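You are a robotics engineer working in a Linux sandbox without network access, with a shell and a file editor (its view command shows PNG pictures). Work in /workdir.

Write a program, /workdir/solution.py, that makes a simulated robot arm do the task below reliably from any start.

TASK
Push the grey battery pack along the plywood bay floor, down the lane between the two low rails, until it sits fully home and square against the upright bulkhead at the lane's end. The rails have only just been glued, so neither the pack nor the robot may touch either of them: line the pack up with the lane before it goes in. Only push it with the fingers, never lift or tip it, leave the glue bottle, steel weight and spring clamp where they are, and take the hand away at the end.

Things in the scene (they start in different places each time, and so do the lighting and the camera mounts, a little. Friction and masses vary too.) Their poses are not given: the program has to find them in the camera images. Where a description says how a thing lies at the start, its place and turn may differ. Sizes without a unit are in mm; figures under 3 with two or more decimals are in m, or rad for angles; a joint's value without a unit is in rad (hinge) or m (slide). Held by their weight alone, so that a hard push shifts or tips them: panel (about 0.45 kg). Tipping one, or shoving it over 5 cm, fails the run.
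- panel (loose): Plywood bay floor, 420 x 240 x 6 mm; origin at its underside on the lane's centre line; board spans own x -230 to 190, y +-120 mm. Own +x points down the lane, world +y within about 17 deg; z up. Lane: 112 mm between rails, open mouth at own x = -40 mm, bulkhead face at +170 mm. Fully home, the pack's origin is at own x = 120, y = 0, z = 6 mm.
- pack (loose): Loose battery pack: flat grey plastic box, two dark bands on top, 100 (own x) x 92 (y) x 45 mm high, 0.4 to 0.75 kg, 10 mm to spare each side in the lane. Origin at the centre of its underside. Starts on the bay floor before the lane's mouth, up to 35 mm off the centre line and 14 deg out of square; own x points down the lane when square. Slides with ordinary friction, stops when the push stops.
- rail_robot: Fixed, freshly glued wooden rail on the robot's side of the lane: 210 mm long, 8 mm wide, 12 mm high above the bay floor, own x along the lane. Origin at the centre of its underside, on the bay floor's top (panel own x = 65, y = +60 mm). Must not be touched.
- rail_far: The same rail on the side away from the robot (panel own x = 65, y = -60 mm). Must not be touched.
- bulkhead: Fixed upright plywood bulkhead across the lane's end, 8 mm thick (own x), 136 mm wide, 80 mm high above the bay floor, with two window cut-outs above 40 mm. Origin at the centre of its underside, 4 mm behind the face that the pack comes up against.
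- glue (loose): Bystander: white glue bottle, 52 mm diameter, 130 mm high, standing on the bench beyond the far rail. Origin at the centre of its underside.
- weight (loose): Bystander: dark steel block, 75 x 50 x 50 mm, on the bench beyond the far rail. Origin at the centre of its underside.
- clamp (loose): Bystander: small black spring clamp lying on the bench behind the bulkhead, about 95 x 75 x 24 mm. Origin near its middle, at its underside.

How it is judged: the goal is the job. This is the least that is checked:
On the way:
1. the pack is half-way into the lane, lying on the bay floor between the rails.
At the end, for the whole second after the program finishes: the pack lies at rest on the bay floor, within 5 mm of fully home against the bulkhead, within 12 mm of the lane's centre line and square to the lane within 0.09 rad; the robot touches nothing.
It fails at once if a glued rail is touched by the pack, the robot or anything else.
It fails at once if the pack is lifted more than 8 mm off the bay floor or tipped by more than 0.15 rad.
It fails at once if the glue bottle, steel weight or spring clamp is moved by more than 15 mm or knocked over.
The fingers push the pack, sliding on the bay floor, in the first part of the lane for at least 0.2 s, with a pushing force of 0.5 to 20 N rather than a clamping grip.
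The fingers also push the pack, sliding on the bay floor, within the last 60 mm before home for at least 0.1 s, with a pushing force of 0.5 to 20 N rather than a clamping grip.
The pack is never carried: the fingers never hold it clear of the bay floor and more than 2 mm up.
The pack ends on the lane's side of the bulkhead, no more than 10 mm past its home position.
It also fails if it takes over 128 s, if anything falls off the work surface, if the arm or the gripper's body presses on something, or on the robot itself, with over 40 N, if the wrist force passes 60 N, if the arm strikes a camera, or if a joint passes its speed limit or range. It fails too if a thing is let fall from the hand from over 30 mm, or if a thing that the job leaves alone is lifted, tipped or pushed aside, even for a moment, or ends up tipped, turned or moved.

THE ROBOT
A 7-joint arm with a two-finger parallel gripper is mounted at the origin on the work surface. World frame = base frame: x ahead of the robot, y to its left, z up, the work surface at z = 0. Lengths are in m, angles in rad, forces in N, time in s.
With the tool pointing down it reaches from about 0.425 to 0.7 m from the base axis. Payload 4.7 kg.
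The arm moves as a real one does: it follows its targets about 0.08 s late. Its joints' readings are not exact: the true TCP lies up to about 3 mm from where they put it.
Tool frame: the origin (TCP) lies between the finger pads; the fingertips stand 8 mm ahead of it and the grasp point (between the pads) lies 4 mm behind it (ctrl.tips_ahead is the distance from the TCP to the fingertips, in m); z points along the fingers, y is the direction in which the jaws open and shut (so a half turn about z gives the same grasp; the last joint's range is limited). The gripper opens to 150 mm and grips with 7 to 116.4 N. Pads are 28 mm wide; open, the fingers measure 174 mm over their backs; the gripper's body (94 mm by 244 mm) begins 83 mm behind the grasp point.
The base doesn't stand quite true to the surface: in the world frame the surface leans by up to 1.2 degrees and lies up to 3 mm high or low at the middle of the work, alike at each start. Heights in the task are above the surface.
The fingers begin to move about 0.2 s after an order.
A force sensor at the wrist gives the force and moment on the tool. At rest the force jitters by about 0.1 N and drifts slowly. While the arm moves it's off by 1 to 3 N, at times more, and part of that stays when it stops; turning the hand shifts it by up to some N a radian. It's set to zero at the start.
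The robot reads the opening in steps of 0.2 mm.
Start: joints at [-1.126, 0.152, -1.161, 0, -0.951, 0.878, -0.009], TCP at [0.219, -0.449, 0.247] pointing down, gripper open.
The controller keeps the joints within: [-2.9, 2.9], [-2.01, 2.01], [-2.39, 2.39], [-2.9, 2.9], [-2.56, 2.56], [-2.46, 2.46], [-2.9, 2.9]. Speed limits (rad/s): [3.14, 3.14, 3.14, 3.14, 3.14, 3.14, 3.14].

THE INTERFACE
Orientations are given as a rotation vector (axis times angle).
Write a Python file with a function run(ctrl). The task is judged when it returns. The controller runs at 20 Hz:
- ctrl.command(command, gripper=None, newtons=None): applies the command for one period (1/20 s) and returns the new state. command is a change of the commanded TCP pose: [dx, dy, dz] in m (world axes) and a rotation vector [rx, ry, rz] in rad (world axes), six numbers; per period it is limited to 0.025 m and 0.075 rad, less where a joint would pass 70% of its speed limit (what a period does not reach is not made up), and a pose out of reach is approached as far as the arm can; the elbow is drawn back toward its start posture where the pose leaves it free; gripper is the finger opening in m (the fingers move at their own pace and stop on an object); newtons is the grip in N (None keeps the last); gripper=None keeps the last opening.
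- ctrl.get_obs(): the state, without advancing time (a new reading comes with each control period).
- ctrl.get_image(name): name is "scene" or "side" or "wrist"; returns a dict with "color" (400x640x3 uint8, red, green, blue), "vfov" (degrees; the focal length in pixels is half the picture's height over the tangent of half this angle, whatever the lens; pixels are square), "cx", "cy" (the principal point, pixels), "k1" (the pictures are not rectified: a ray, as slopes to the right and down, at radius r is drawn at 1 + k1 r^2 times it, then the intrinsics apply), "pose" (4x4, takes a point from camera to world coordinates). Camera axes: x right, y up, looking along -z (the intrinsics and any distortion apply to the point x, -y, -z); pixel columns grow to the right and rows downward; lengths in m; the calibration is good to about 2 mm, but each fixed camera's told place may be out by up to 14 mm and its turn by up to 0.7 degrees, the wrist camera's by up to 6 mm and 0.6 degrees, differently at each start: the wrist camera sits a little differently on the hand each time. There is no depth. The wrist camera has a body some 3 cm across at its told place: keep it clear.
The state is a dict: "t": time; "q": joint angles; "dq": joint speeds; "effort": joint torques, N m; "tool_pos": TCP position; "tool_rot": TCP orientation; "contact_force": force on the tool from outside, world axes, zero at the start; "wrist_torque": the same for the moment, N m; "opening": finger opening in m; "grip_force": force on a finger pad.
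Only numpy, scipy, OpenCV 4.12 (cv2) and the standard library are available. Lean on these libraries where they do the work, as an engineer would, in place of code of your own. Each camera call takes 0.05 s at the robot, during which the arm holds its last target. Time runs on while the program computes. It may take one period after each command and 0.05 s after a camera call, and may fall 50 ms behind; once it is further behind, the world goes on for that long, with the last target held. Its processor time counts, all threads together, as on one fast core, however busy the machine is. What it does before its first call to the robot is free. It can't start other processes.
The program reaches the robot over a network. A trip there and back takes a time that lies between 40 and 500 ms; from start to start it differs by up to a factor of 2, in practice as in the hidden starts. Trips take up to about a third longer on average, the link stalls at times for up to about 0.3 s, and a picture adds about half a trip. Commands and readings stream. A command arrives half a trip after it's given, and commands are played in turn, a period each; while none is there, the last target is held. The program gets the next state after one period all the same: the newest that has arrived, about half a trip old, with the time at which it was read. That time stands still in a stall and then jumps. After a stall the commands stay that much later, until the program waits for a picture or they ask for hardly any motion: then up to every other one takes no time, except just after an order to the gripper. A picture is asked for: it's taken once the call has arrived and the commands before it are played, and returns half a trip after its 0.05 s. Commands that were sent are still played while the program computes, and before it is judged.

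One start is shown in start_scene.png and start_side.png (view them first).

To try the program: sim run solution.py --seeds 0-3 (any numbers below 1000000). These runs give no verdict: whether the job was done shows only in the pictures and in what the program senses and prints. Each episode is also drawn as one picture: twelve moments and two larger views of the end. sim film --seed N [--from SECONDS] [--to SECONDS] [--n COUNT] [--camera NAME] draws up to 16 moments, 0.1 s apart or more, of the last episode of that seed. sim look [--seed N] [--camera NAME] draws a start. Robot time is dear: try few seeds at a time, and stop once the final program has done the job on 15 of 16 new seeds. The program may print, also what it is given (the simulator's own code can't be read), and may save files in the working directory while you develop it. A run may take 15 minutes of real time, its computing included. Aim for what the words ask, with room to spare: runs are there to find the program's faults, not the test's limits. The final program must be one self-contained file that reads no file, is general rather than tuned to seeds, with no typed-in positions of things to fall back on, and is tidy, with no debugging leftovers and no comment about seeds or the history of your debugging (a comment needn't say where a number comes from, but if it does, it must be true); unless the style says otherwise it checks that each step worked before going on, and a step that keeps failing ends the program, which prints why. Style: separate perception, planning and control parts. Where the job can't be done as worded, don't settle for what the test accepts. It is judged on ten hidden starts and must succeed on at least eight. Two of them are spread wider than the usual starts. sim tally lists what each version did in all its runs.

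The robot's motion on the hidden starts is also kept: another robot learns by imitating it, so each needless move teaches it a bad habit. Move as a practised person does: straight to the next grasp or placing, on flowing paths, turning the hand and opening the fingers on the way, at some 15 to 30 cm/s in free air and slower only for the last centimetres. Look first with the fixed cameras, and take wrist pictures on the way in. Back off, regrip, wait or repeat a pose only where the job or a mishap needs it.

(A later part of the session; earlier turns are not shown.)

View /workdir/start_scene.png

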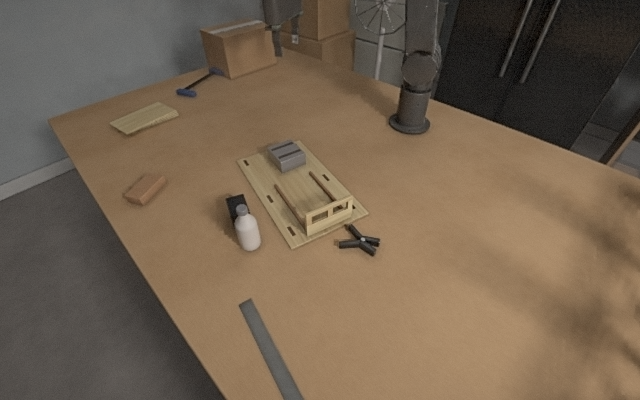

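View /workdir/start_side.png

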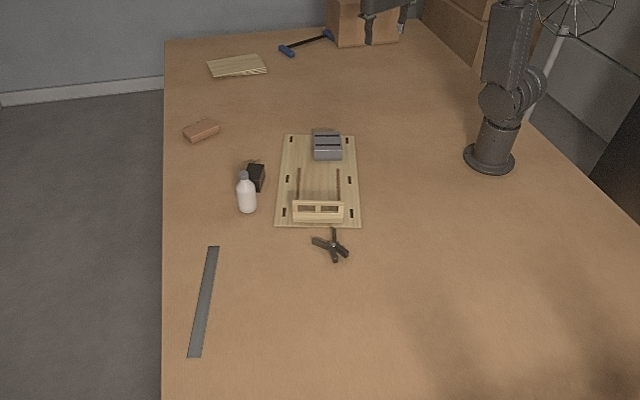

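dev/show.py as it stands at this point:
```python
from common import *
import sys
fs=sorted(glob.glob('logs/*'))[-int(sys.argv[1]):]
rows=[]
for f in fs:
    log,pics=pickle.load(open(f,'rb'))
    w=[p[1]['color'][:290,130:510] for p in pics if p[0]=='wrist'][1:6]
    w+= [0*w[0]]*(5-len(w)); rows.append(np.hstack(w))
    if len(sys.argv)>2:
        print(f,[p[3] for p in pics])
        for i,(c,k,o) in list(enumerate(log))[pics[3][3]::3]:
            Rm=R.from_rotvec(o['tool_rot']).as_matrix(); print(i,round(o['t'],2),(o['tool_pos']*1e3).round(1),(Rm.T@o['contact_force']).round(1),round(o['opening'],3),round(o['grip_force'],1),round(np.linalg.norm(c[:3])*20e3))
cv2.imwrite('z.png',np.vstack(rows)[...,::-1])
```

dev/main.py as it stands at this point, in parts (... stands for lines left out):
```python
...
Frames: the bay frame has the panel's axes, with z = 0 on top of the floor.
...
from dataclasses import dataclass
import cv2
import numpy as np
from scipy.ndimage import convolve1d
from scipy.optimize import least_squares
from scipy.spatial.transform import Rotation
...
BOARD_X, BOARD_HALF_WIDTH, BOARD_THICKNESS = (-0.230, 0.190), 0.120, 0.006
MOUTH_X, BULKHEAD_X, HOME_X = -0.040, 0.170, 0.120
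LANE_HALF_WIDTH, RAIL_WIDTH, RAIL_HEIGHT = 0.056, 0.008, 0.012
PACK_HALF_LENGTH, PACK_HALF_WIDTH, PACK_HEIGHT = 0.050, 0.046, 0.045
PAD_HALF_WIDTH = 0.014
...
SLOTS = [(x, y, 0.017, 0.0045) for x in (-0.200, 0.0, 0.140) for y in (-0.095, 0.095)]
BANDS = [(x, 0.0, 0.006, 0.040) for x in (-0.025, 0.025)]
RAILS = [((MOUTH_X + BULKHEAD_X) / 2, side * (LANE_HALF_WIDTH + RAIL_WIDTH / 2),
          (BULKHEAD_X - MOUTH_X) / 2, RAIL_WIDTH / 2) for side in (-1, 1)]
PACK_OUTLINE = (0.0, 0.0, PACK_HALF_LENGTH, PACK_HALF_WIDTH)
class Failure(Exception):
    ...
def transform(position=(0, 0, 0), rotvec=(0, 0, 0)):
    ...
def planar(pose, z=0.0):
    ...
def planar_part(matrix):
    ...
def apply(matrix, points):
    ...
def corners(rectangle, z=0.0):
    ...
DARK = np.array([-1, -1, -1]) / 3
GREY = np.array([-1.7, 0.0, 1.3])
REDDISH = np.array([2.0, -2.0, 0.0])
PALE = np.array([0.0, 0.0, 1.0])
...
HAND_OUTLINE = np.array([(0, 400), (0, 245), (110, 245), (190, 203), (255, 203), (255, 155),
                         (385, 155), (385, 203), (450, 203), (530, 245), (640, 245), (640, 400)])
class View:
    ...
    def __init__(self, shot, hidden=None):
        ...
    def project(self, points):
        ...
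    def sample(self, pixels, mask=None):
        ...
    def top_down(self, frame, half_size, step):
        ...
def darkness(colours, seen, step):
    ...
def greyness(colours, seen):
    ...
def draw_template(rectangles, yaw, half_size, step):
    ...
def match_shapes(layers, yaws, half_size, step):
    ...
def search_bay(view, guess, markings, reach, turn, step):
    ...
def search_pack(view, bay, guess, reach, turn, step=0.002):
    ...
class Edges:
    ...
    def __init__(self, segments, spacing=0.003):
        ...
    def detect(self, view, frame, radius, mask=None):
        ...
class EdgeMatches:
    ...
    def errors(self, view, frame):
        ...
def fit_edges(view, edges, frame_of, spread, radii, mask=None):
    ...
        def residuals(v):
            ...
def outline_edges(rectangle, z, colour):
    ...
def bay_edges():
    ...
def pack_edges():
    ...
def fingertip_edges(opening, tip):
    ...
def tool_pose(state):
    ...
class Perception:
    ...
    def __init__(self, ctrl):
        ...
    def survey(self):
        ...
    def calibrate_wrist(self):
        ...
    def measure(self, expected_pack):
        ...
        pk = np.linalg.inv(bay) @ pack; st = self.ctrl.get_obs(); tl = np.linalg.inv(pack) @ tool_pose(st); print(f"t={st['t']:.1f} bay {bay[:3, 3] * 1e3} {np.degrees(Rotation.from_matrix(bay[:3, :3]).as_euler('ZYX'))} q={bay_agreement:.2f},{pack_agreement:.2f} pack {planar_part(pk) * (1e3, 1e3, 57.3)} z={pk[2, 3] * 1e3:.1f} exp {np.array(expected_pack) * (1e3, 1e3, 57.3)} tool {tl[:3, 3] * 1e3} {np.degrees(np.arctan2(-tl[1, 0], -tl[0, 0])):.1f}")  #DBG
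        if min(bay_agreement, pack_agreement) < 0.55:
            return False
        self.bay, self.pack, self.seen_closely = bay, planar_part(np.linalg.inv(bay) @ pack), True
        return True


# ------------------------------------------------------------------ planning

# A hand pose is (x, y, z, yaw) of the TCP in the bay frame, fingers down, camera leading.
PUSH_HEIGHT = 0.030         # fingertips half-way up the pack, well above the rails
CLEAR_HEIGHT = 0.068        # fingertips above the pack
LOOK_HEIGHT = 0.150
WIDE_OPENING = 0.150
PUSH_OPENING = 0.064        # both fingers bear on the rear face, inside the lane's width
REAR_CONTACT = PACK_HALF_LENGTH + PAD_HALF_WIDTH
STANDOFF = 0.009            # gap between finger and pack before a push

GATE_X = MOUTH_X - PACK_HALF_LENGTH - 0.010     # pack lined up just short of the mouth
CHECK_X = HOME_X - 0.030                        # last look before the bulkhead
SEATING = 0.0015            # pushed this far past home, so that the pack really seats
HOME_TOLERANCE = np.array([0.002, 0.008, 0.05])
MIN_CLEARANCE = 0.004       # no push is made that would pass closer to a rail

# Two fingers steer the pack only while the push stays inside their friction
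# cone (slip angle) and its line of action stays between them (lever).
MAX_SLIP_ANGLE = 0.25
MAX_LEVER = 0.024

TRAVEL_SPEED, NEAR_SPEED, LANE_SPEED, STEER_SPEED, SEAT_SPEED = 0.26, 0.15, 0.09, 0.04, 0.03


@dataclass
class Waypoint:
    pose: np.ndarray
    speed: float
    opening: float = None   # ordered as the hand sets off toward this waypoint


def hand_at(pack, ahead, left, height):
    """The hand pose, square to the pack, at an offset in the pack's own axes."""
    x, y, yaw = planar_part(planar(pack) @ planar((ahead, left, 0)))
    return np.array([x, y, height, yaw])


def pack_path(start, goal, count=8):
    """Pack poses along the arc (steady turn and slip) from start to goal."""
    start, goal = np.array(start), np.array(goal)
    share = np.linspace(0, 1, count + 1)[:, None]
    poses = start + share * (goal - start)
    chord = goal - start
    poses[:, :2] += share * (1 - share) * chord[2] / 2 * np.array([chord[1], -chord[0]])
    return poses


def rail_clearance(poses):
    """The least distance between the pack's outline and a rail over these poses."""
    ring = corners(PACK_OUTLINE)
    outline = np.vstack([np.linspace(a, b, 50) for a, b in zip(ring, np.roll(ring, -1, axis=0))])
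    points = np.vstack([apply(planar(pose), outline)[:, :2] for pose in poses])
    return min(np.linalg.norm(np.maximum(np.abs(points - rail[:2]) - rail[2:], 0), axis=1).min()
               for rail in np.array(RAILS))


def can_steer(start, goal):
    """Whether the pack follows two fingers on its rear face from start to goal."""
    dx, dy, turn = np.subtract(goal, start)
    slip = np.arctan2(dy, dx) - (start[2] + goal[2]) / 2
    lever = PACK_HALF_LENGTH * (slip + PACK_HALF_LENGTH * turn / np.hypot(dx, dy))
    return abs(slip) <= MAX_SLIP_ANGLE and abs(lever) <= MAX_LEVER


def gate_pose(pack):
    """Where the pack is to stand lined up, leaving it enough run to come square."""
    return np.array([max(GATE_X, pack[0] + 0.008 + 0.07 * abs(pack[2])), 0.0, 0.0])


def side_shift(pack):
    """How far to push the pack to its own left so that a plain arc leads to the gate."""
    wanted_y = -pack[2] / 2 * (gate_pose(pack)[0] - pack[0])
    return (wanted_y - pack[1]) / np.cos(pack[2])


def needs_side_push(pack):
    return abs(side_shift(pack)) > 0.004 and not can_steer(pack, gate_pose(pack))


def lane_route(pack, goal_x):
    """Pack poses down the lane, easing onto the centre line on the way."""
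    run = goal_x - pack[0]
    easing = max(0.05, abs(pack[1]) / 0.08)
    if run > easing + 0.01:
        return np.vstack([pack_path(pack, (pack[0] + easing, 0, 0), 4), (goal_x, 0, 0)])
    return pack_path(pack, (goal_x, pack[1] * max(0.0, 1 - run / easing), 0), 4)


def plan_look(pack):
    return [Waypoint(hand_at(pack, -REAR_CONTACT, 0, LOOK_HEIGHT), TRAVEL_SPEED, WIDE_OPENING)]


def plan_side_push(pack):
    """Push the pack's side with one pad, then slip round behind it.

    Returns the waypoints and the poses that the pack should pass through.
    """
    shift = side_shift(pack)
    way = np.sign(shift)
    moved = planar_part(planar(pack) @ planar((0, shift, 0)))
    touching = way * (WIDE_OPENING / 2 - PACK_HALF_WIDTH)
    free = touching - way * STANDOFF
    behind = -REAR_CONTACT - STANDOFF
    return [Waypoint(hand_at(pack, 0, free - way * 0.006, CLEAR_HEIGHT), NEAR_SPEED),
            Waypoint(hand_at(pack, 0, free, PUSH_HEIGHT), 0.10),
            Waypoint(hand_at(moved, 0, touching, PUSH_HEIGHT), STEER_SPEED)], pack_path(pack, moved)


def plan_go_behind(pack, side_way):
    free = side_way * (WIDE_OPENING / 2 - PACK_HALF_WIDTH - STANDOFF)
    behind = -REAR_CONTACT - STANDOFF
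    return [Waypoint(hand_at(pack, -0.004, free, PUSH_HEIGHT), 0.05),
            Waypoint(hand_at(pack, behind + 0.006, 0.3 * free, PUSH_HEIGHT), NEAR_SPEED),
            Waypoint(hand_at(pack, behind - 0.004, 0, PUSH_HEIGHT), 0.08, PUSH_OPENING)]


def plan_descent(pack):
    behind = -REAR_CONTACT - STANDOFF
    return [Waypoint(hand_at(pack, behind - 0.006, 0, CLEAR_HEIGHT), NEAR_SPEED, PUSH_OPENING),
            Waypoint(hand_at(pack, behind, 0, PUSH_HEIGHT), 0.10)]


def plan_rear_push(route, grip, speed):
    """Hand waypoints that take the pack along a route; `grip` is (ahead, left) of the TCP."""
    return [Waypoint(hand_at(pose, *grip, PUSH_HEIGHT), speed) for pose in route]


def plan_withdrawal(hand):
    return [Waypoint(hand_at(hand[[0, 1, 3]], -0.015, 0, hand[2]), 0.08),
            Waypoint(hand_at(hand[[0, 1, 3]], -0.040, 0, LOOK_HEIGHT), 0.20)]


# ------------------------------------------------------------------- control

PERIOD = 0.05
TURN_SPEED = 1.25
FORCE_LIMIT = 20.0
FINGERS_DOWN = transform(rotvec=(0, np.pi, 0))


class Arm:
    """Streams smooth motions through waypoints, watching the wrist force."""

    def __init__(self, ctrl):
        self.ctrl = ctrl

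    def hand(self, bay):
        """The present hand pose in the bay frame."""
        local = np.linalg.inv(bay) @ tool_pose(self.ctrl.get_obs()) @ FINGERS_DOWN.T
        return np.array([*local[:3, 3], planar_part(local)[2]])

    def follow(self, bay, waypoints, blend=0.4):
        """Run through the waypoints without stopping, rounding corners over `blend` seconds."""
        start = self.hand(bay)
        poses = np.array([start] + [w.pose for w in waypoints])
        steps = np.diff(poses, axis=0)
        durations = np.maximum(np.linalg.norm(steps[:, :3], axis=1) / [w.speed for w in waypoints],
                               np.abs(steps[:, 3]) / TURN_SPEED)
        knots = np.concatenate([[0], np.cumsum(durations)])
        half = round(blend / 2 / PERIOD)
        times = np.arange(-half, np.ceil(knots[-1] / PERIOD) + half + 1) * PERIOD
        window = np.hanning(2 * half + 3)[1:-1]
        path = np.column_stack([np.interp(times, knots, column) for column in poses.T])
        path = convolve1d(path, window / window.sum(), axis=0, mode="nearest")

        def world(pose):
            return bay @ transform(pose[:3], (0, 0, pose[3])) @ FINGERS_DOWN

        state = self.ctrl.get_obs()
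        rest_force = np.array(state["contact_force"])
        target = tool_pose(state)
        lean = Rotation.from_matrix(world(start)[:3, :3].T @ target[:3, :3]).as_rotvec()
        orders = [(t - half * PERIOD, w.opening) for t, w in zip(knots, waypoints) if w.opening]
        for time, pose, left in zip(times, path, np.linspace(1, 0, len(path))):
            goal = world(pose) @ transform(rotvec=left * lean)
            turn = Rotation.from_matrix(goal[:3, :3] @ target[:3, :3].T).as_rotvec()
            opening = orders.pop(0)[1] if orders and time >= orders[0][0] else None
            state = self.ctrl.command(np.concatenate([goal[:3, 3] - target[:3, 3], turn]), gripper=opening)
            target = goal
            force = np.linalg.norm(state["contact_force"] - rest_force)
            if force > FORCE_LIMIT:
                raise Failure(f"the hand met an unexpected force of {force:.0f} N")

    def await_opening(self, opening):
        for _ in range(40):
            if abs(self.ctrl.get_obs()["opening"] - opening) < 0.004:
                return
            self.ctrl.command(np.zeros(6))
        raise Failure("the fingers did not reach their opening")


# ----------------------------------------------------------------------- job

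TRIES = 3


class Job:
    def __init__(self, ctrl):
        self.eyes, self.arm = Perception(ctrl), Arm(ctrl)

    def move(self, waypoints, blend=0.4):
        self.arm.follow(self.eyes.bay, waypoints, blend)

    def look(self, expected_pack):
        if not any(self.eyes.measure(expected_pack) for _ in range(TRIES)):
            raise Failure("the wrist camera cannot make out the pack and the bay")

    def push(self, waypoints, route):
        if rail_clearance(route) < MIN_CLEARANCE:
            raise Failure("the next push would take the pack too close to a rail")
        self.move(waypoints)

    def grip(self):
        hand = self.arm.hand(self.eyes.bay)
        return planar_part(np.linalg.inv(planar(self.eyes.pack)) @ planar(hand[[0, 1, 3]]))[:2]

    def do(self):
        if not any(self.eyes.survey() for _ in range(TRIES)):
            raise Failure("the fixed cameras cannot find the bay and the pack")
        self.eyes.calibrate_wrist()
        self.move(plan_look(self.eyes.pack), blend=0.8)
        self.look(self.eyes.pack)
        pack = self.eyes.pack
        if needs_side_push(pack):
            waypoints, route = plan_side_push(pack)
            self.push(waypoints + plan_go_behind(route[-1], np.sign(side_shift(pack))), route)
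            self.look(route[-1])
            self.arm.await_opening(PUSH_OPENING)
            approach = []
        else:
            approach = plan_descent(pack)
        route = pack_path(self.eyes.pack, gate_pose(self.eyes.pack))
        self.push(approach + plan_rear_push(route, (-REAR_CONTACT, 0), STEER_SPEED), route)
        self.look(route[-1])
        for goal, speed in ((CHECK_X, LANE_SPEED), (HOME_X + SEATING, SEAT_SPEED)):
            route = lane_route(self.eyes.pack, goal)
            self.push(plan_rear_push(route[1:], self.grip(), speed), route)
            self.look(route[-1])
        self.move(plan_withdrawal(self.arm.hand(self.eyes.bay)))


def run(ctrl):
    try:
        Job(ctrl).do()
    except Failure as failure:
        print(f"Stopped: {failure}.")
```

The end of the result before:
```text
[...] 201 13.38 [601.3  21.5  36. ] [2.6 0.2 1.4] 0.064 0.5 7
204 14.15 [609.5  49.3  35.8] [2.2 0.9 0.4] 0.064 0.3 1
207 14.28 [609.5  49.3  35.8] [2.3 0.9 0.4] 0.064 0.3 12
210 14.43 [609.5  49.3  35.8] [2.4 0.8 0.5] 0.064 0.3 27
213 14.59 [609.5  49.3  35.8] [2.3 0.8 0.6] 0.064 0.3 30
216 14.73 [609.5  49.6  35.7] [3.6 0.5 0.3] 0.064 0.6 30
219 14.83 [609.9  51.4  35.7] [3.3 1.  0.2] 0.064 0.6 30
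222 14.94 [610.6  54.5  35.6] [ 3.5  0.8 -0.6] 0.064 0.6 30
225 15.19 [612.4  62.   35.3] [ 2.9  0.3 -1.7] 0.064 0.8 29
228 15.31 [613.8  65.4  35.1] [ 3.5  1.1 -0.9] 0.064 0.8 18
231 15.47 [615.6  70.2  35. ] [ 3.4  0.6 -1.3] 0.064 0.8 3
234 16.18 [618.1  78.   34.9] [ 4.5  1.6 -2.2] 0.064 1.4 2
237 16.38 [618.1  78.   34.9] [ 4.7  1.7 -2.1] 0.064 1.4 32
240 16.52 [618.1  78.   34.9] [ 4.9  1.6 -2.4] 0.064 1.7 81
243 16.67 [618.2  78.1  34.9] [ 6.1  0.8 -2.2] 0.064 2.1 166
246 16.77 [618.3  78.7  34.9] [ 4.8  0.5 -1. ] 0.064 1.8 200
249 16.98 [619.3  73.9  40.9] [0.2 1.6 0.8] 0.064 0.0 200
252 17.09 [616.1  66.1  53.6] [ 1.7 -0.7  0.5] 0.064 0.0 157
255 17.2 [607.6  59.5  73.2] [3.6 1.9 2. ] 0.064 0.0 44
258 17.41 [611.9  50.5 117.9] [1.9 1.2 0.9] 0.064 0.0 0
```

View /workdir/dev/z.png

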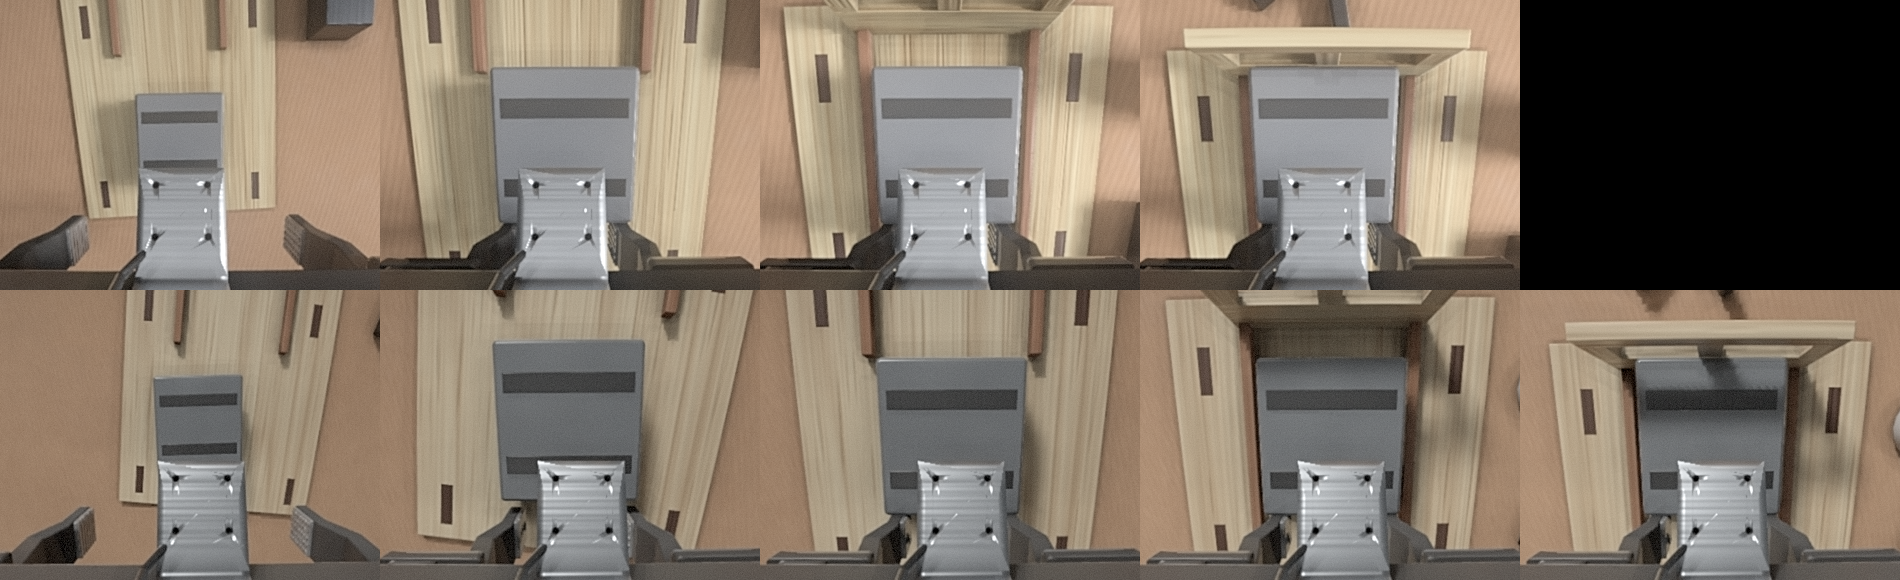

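```bash
cd /workdir/dev; python3 - <<'E'
s=open('main.py').read()
i=s.index('# ------------------------------------------------------------------ planning')
s=s[:i]+'''# ------------------------------------------------------------------ planning

# A hand pose is (x, y, z, yaw) of the TCP in the bay frame, fingers down, camera leading.
PUSH_HEIGHT = 0.030         # fingertips half-way up the pack, well above the rails
CLEAR_HEIGHT = 0.068        # fingertips above the pack
LOOK_HEIGHT = 0.150
WIDE_OPENING = 0.150
PUSH_OPENING = 0.064        # both fingers bear on the rear face, inside the lane's width
REAR_CONTACT = PACK_HALF_LENGTH + PAD_HALF_WIDTH    # pack centre to TCP in a rear push
SIDE_CONTACT = WIDE_OPENING / 2 - PACK_HALF_WIDTH   # the same in a side push
STANDOFF = 0.010            # gap between finger and pack before a push
TURNAROUND = 0.003          # what blending takes off the end of a side push

GATE_X = MOUTH_X - PACK_HALF_LENGTH - 0.012         # the pack, lined up, just short of the mouth
SEATING = 0.002             # aimed this far past home; the arm gives, and the pack seats
LINED_UP = 0.0045           # greatest sideways error of the pack's ends before it goes in
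MIN_CLEARANCE = 0.004       # no push is made that would pass closer to a rail
HOME_TOLERANCE = np.array([0.002, 0.008, 0.05])

# The pack follows the fingers only while the push stays inside their friction cone
# (slip angle) and its line of action stays on them (lever, curvature).
MAX_SLIP_ANGLE = 0.25
MAX_LEVER = 0.024
MAX_SIDE_CURVATURE = 8.0

TRAVEL_SPEED, NEAR_SPEED, LANE_SPEED, STEER_SPEED, SEAT_SPEED = 0.26, 0.17, 0.10, 0.045, 0.03


@dataclass
class Waypoint:
    pose: np.ndarray
    speed: float
    opening: float | None = None    # ordered as the hand sets off toward this waypoint


def hand_at(pose, ahead, left, height):
    """The hand pose at an offset from a planar pose, in that pose's own axes."""
    x, y, yaw = planar_part(planar(pose) @ planar((ahead, left, 0)))
    return np.array([x, y, height, yaw])


def arc(start, goal, count=6):
    """Planar poses from start to goal at a steady turn and slip angle."""
    chord = np.subtract(goal, start)
    share = np.linspace(0, 1, count + 1)[:, None]
    poses = start + share * chord
    poses[:, :2] += share * (1 - share) * chord[2] / 2 * np.array([chord[1], -chord[0]])
    return poses


def rail_clearance(route):
    """The least distance between the pack's outline and a rail along a route."""
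    ring = corners(PACK_OUTLINE)
    outline = np.vstack([np.linspace(a, b, 50) for a, b in zip(ring, np.roll(ring, -1, axis=0))])
    points = np.vstack([apply(planar(pose), outline)[:, :2] for pose in route])
    return min(np.linalg.norm(np.maximum(np.abs(points - rail[:2]) - rail[2:], 0), axis=1).min()
               for rail in np.array(RAILS))


def push_demands(start, goal, heading, depth):
    """Slip angle and lever that an arc asks of a push on one face of the pack.

    `heading` is the face's inward normal in the pack's axes and `depth` its distance from
    the centre.  The lever is how far right of the face's middle the force has to act.
    """
    dx, dy, turn = np.subtract(goal, start)
    slip = np.arctan2(dy, dx) - (start[2] + goal[2]) / 2 - heading
    return slip, depth * (slip + depth * turn / np.hypot(dx, dy))


def squaring_run(yaw):
    """How far two fingers must push the pack to take out this much turn."""
    return 0.008 + 0.08 * abs(yaw)


def gate_pose(pack):
    return np.array([max(GATE_X, pack[0] + squaring_run(pack[2])), 0.0, 0.0])


def is_lined_up(pack):
    return abs(pack[1]) + PACK_HALF_LENGTH * abs(pack[2]) <= LINED_UP


def is_home(pack):
    return np.all(np.abs(pack - (HOME_X, 0, 0)) <= HOME_TOLERANCE)


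def side_goal(pack):
    """Where a side push leaves the pack: as square as it can, with a plain arc left to the gate."""
    most_turn = MAX_SIDE_CURVATURE * abs(pack[1])
    yaw = pack[2] - np.clip(pack[2], -most_turn, most_turn)
    run = gate_pose((pack[0], 0, yaw))[0] - pack[0]
    return np.array([pack[0], -yaw / 2 * run, yaw])


def needs_side_push(pack):
    slip, lever = push_demands(pack, gate_pose(pack), 0.0, PACK_HALF_LENGTH)
    steerable = abs(slip) <= MAX_SLIP_ANGLE and abs(lever) <= MAX_LEVER
    return not steerable and abs(side_goal(pack)[1] - pack[1]) > 0.003


def plan_look(pack):
    return [Waypoint(hand_at(pack, -REAR_CONTACT, 0, LOOK_HEIGHT), TRAVEL_SPEED, WIDE_OPENING)]


def plan_side_push(pack):
    """Come down astride the pack, push its side with one pad, then slip round behind it.

    Like the other push plans, returns the hand's waypoints and the pack's route.
    """
    goal = side_goal(pack)
    way = np.sign(goal[1] - pack[1])
    route = arc(pack, goal)
    _, lever = push_demands(pack, goal, way * np.pi / 2, PACK_HALF_WIDTH)
    ahead = way * np.clip(lever, -MAX_LEVER, MAX_LEVER)
    touching, free = way * SIDE_CONTACT, way * (SIDE_CONTACT - STANDOFF)
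    behind = -REAR_CONTACT - STANDOFF
    return [Waypoint(hand_at(pack, ahead, free - way * 0.006, CLEAR_HEIGHT), NEAR_SPEED),
            Waypoint(hand_at(pack, ahead, free, PUSH_HEIGHT), 0.11),
            *(Waypoint(hand_at(pose, ahead, touching, PUSH_HEIGHT), STEER_SPEED) for pose in route),
            Waypoint(hand_at(goal, ahead, touching + way * TURNAROUND, PUSH_HEIGHT), STEER_SPEED),
            Waypoint(hand_at(goal, ahead - 0.004, free, PUSH_HEIGHT), 0.06),
            Waypoint(hand_at(goal, behind + 0.006, 0.3 * free, PUSH_HEIGHT), 0.15),
            Waypoint(hand_at(goal, behind - 0.003, 0, PUSH_HEIGHT), 0.07, PUSH_OPENING)], route


def plan_rear_push(hand, route, speeds):
    """Bring both fingers to the rear face, from above or from behind it, and push along a route."""
    pack = route[0]
    ahead, left, _ = planar_part(np.linalg.inv(planar(pack)) @ planar(hand[[0, 1, 3]]))
    waypoints = []
    if hand[2] > CLEAR_HEIGHT:
        ahead, left = -REAR_CONTACT - STANDOFF, 0.0
        waypoints = [Waypoint(hand_at(pack, ahead - 0.006, left, CLEAR_HEIGHT), NEAR_SPEED, PUSH_OPENING),
                     Waypoint(hand_at(pack, ahead - 0.002, left, PUSH_HEIGHT), 0.11)]
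    if ahead < -REAR_CONTACT - 0.003:
        left = np.clip(left, -0.003, 0.003)
        waypoints.append(Waypoint(hand_at(pack, -REAR_CONTACT, left, PUSH_HEIGHT), STEER_SPEED))
    ahead = max(ahead, -REAR_CONTACT)
    return waypoints + [Waypoint(hand_at(pose, ahead, left, PUSH_HEIGHT), speed)
                        for pose, speed in zip(route[1:], speeds)], route


def plan_steering(hand, pack):
    route = arc(pack, gate_pose(pack))
    return plan_rear_push(hand, route, [STEER_SPEED] * (len(route) - 1))


def plan_lane_push(hand, pack):
    """Down the lane, easing out what error is left, and slowly over the last stretch."""
    slow_x = HOME_X - 0.020
    if pack[0] > slow_x - 0.06:
        return plan_rear_push(hand, np.array([pack, (HOME_X + SEATING, pack[1], 0)]), [SEAT_SPEED])
    route = np.vstack([arc(pack, (pack[0] + 0.05, 0, 0)), (slow_x, 0, 0), (HOME_X + SEATING, 0, 0)])
    return plan_rear_push(hand, route, [LANE_SPEED] * (len(route) - 2) + [SEAT_SPEED])


def plan_withdrawal(hand):
    """Off the pack first, so as not to lift it, then up."""
    pose = hand[[0, 1, 3]]
    return [Waypoint(hand_at(pose, -0.018, 0, hand[2]), 0.08),
            Waypoint(hand_at(pose, -0.035, 0, LOOK_HEIGHT), NEAR_SPEED)]


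# ------------------------------------------------------------------- control

PERIOD = 0.05
TURN_SPEED = 1.3
FORCE_LIMIT = 25.0
TRACKING_LIMIT = 0.012
FINGERS_DOWN = transform(rotvec=(0, np.pi, 0))


class Arm:
    """Streams smooth motions through waypoints and keeps count of the commanded pose."""

    def __init__(self, ctrl):
        self.ctrl = ctrl
        self.target = tool_pose(ctrl.get_obs())

    def hand(self, bay):
        """The commanded hand pose in the bay frame."""
        local = np.linalg.inv(bay) @ self.target @ FINGERS_DOWN.T
        # The last joint has room to turn the hand anticlockwise from its start, not clockwise.
        yaw = (planar_part(local)[2] + 1.5 * np.pi) % (2 * np.pi) - 1.5 * np.pi
        return np.array([*local[:3, 3], yaw])

    def follow(self, bay, waypoints, blend=0.4, force_limit=FORCE_LIMIT):
        """Run through the waypoints without stopping, rounding corners over `blend` seconds."""
        poses = np.array([self.hand(bay)] + [w.pose for w in waypoints])
        steps = np.diff(poses, axis=0)
        durations = np.maximum(np.linalg.norm(steps[:, :3], axis=1) / [w.speed for w in waypoints],
                               np.abs(steps[:, 3]) / TURN_SPEED)
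        knots = np.concatenate([[0], np.cumsum(durations)])
        half = round(blend / 2 / PERIOD)
        times = np.arange(-half, np.ceil(knots[-1] / PERIOD) + half + 1) * PERIOD
        window = np.hanning(2 * half + 3)[1:-1]
        path = np.column_stack([np.interp(times, knots, column) for column in poses.T])
        path = convolve1d(path, window / window.sum(), axis=0, mode="nearest")

        def in_world(pose):
            return bay @ transform(pose[:3], (0, 0, pose[3])) @ FINGERS_DOWN

        lean = Rotation.from_matrix(in_world(poses[0])[:3, :3].T @ self.target[:3, :3]).as_rotvec()
        orders = [(t - blend / 2, w.opening) for t, w in zip(knots, waypoints) if w.opening]
        for time, pose, lean_left in zip(times, path, np.linspace(1, 0, len(path))):
            opening = orders.pop(0)[1] if orders and time >= orders[0][0] else None
            state = self.step(in_world(pose) @ transform(rotvec=lean_left * lean), opening)
            force = np.linalg.norm(state["contact_force"])
            if force > force_limit:
                raise Failure(f"the hand met an unexpected force of {force:.0f} N")

    def step(self, goal, opening=None):
        turn = Rotation.from_matrix(goal[:3, :3] @ self.target[:3, :3].T).as_rotvec()
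        change = np.concatenate([goal[:3, 3] - self.target[:3, 3], turn])
        self.target = goal
        return self.ctrl.command(change, gripper=opening)

    def confirm(self, opening):
        """Make sure that the arm is at its target and the fingers at their opening."""
        for _ in range(40):
            state = self.ctrl.get_obs()
            arrived = np.linalg.norm(state["tool_pos"] - self.target[:3, 3]) < TRACKING_LIMIT
            if arrived and abs(state["opening"] - opening) < 0.012:
                return
            self.step(self.target)
        raise Failure("the fingers are blocked" if arrived else "the arm cannot reach its target")


# ------------------------------------------------------------------- the job

TRIES = 3


class Job:
    """Looks, plans and moves in turn, checking the result of each push in a wrist picture."""

    def __init__(self, ctrl):
        self.eyes, self.arm = Perception(ctrl), Arm(ctrl)

    @property
    def hand(self):
        return self.arm.hand(self.eyes.bay)

    def look(self, expected_pack, opening):
        if not any(self.eyes.measure(expected_pack) for _ in range(TRIES)):
            raise Failure("the wrist camera cannot make out the pack and the bay")
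        self.arm.confirm(opening)

    def look_from_above(self, lead_in=()):
        self.arm.follow(self.eyes.bay, [*lead_in, *plan_look(self.eyes.pack)], blend=0.8)
        self.look(self.eyes.pack, WIDE_OPENING)

    def push(self, waypoints, route):
        if rail_clearance(route) < MIN_CLEARANCE:
            raise Failure("the next push would take the pack too close to a rail")
        self.arm.follow(self.eyes.bay, waypoints)
        self.look(route[-1], PUSH_OPENING)

    def find(self):
        if not any(self.eyes.survey() for _ in range(TRIES)):
            raise Failure("the fixed cameras cannot find the bay and the pack")
        self.eyes.calibrate_wrist()
        self.look_from_above()

    def line_up(self):
        for _ in range(2 * TRIES):
            if is_lined_up(self.eyes.pack):
                return
            if needs_side_push(self.eyes.pack):
                if self.hand[2] < CLEAR_HEIGHT:
                    self.look_from_above(lead_in=plan_withdrawal(self.hand)[:1])
                self.push(*plan_side_push(self.eyes.pack))
            else:
                self.push(*plan_steering(self.hand, self.eyes.pack))
        if not is_lined_up(self.eyes.pack):
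            raise Failure("the pack will not line up with the lane")

    def push_home(self):
        for _ in range(TRIES):
            self.push(*plan_lane_push(self.hand, self.eyes.pack))
            if is_home(self.eyes.pack):
                return
        raise Failure("the pack will not seat against the bulkhead")

    def withdraw(self):
        if self.eyes.bay is not None and self.hand[2] < CLEAR_HEIGHT:
            self.arm.follow(self.eyes.bay, plan_withdrawal(self.hand), blend=0.6, force_limit=np.inf)


def run(ctrl):
    job = Job(ctrl)
    try:
        job.find()
        job.line_up()
        job.push_home()
        x, y, yaw = job.eyes.pack
        print(f"Pack home: {1000 * (HOME_X - x):.1f} mm from the bulkhead, "
              f"{1000 * y:.1f} mm off centre, {yaw:.3f} rad out of square.")
    except Failure as failure:
        print(f"Stopped: {failure}.")
    job.withdraw()
'''
open('main.py','w').write(s)
E
cat main.py wrap.py > dbg.py; cd ..; sim run dev/dbg.py --seeds 2-7; cd dev; python3 show.py 6
```

View /workdir/dev/z.png

```text
seed 2: ran (16.2 s, 0.16 s of it while the program computed)
  peaks (forces smoothed over 0.04 s; joint_speed as a share of its limit): {'wrist_N': 5.81, 'joint_speed': 0.23}
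  printed:
    side [0.66 0.07 1.32] 0.46 [-0.13  0.02 -0.25] 0.83
    scene [0.64 0.07 1.32] 0.56 [-0.13  0.01 -0.25] 0.77
    cal [ 4.1  -1.17  0.04] 0.0027855469263062095 0.8333333333333334
    t=4.3 bay [635.84  58.49   6.91] [76.07  0.76 -0.74] q=0.97,0.99 pack [-132.52   16.15  -12.61] z=-0.4 exp [-129.     15.    -14.32] tool [-52.05  -4.52 148.19] -2.1
    t=7.5 bay [635.82  59.1    7.01] [76.03  0.77 -0.75] q=1.00,0.96 pack [-133.85    2.16   -5.21] z=-1.0 exp [-132.52    1.39   -5.21] tool [-80.79  -0.77  31.44] -0.3
    t=9.4 bay [635.46  58.61   6.93] [76.07  0.79 -0.79] q=1.00,0.99 pack [-102.59   -1.24   -0.15] z=-0.8 exp [-102.    0.    0.] tool [-64.34   0.76  31.29] 0.1
    t=13.0 bay [635.2   58.44   6.46] [76.03  0.8  -0.76] q=0.96,0.82 pack [119.97  -1.27   0.28] z=-1.2 exp [122.   0.   0.] tool [-64.33   1.86  32.31] -0.1
    Pack home: 0.0 mm from the bulkhead, -1.3 mm off centre, 0.005 rad out of square.
seed 3: ran (14.57 s, 0.1 s of it while the program computed)
  peaks (forces smoothed over 0.04 s; joint_speed as a share of its limit): {'wrist_N': 7.28, 'joint_speed': 0.33}
  printed:
    side [ 0.48 -0.07  1.6 ] 0.56 [-0.15 -0.01 -0.2 ] 0.81
    scene [ 0.49 -0.06  1.62] 0.60 [-0.14 -0.   -0.15] 0.77
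    cal [ 0.22 -0.46 -1.77] -0.001429617441971856 0.8194444444444444
    t=4.6 bay [483.27 -57.18   8.71] [93.    1.07 -0.45] q=0.99,0.98 pack [-145.32   -4.99   -9.68] z=0.8 exp [-148.     -5.    -10.03] tool [-78.81  -0.64 143.3 ] -1.0
    t=7.6 bay [483.8  -57.63   8.62] [92.85  1.07 -0.43] q=1.00,0.98 pack [-101.72   -1.28   -0.01] z=-0.5 exp [-102.    0.    0.] tool [-65.     2.33  31.25] 0.1
    t=11.3 bay [482.72 -56.6    8.64] [92.93  1.06 -0.48] q=0.92,0.79 pack [120.21  -0.37  -0.04] z=-1.7 exp [122.   0.   0.] tool [-64.98   1.84  32.26] 0.1
    Pack home: -0.2 mm from the bulkhead, -0.4 mm off centre, -0.001 rad out of square.
seed 4: ran (17.81 s, 0.16 s of it while the program computed)
  peaks (forces smoothed over 0.04 s; joint_speed as a share of its limit): {'wrist_N': 6.25, 'joint_speed': 0.31}
  printed:
    side [ 0.62 -0.08  1.32] 0.48 [-0.13 -0.01 -0.15] 0.81
    scene [ 0.6  -0.09  1.31] 0.60 [-0.14 -0.01 -0.15] 0.80
    cal [-1.05 -0.46  4.77] -0.004804596607331485 0.9166666666666666
    t=5.1 bay [614.96 -73.19   9.87] [75.82  0.89 -0.19] q=0.99,1.00 pack [-132.56   -8.23   -9.23] z=0.5 exp [-134.     -8.     -8.59] tool [-79.8   -1.53 143.26] 0.3
    t=8.7 bay [615.63 -72.84   9.72] [75.78  0.9  -0.21] q=1.00,0.98 pack [-130.23    1.26   -5.21] z=-0.4 exp [-132.56    1.45   -5.45] tool [-81.05   1.32  31.04] -0.2
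    t=10.7 bay [615.26 -73.5    9.71] [75.83  0.91 -0.23] q=1.00,0.94 pack [-101.6     1.84    0.04] z=-1.0 exp [-102.    0.    0.] tool [-64.73  -0.29  31.3 ] -0.1
    t=14.4 bay [615.42 -73.8    9.81] [75.8   0.92 -0.23] q=0.95,0.91 pack [120.09   0.37  -0.05] z=-1.2 exp [122.   0.   0.] tool [-64.73  -0.34  31.48] 0.0
    Pack home: -0.1 mm from the bulkhead, 0.4 mm off centre, -0.001 rad out of square.
seed 5: ran (17.66 s, 0.16 s of it while the program computed)
  peaks (forces smoothed over 0.04 s; joint_speed as a share of its limit): {'wrist_N': 4.87, 'joint_speed': 0.3}
  printed:
    side [ 0.5  -0.    1.45] 0.52 [-0.15 -0.01 -0.25] 0.83
    scene [ 0.5  -0.02  1.43] 0.57 [-0.15 -0.01 -0.25] 0.78
    cal [-4.21 -2.13  3.13] 0.0030610122659701375 0.8194444444444444
    t=4.7 bay [497.45   2.65   8.62] [82.72  0.72 -0.69] q=0.94,0.97 pack [-145.99   -8.11  -13.17] z=0.6 exp [-147.    -10.    -14.32] tool [-80.44  -6.47 144.9 ] -1.6
    t=8.3 bay [497.49   2.5    8.57] [82.68  0.74 -0.7 ] q=1.00,1.00 pack [-142.97    2.82   -9.8 ] z=-0.4 exp [-145.99    3.63   -9.45] tool [-81.93   0.45  30.95] 0.3
    t=10.7 bay [497.03   1.88   8.4 ] [82.68  0.74 -0.7 ] q=0.89,0.98 pack [-101.41    3.13   -0.25] z=-1.1 exp [-102.    0.    0.] tool [-64.71  -1.56  30.73] 0.3
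    t=14.4 bay [496.41   1.71   7.56] [82.7   0.79 -0.72] q=0.97,0.81 pack [119.97  -2.4   -0.05] z=-0.8 exp [122.   0.   0.] tool [-64.82  -1.57  32.28] 0.1
    Pack home: 0.0 mm from the bulkhead, -2.4 mm off centre, -0.001 rad out of square.
seed 6: ran (15.96 s, 0.15 s of it while the program computed)
  peaks (forces smoothed over 0.04 s; joint_speed as a share of its limit): {'wrist_N': 4.56, 'joint_speed': 0.3}
  printed:
    side [0.48 0.   1.48] 0.52 [-0.12  0.01 -0.1 ] 0.79
    scene [ 0.49 -0.01  1.5 ] 0.59 [-0.12  0.01 -0.1 ] 0.79
    cal [ 0.26 -1.38 -5.43] -0.0024914290354347357 0.8333333333333334
    t=4.9 bay [479.78  -3.6    6.24] [85.9   0.95  0.05] q=0.89,1.00 pack [-123.26    9.48   -4.81] z=0.6 exp [-124.     11.     -5.73] tool [-72.92   0.38 146.83] -1.9
    t=8.2 bay [480.52  -3.47   6.12] [85.89  0.97  0.05] q=1.00,1.00 pack [-122.7     3.31   -0.68] z=-0.6 exp [-123.26    0.09   -0.47] tool [-80.34  -1.6   31.23] 0.0
    t=12.7 bay [480.37  -4.26   6.04] [85.8   0.98  0.11] q=0.93,0.89 pack [120.12   1.91  -0.02] z=-0.5 exp [122.   0.   0.] tool [-64.4   -2.87  31.23] 0.1
    Pack home: -0.1 mm from the bulkhead, 1.9 mm off centre, -0.000 rad out of square.
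seed 7: ran (16.36 s, 0.15 s of it while the program computed)
  peaks (forces smoothed over 0.04 s; joint_speed as a share of its limit): {'wrist_N': 5.25, 'joint_speed': 0.32}
  printed:
    side [ 0.59 -0.06  1.4 ] 0.53 [-0.14  0.03  0.15] 0.76
    scene [ 0.58 -0.06  1.4 ] 0.60 [-0.14  0.03  0.15] 0.81
    cal [ 0.77  0.95 -1.04] -0.003726309482080493 0.9027777777777778
    t=4.7 bay [586.17 -56.65   9.21] [80.88  1.01 -0.39] q=0.98,0.95 pack [-139.8    26.42    9.53] z=-0.5 exp [-143.    27.     8.6] tool [-71.09   5.64 144.95] -1.1
    t=8.7 bay [586.43 -55.97   8.87] [80.82  1.04 -0.39] q=1.00,1.00 pack [-139.08    1.86    0.38] z=-0.9 exp [-139.8    0.     0. ] tool [-79.85  -1.44  32.04] -0.4
    t=13.2 bay [586.64 -56.73   9.33] [80.83  1.04 -0.35] q=0.94,0.92 pack [120.2    0.66  -0.06] z=-1.0 exp [122.   0.   0.] tool [-64.95  -0.75  31.18] -0.0
    Pack home: -0.2 mm from the bulkhead, 0.7 mm off centre, -0.001 rad out of square.
seed 2 drawn, picture: /workdir/pics/film_10_2.png
seed 3 drawn, picture: /workdir/pics/film_10_3.png
seed 4 drawn, picture: /workdir/pics/film_10_4.png
seed 5 drawn, picture: /workdir/pics/film_10_5.png
seed 6 drawn, picture: /workdir/pics/film_10_6.png
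seed 7 drawn, picture: /workdir/pics/film_10_7.png
6 run
```

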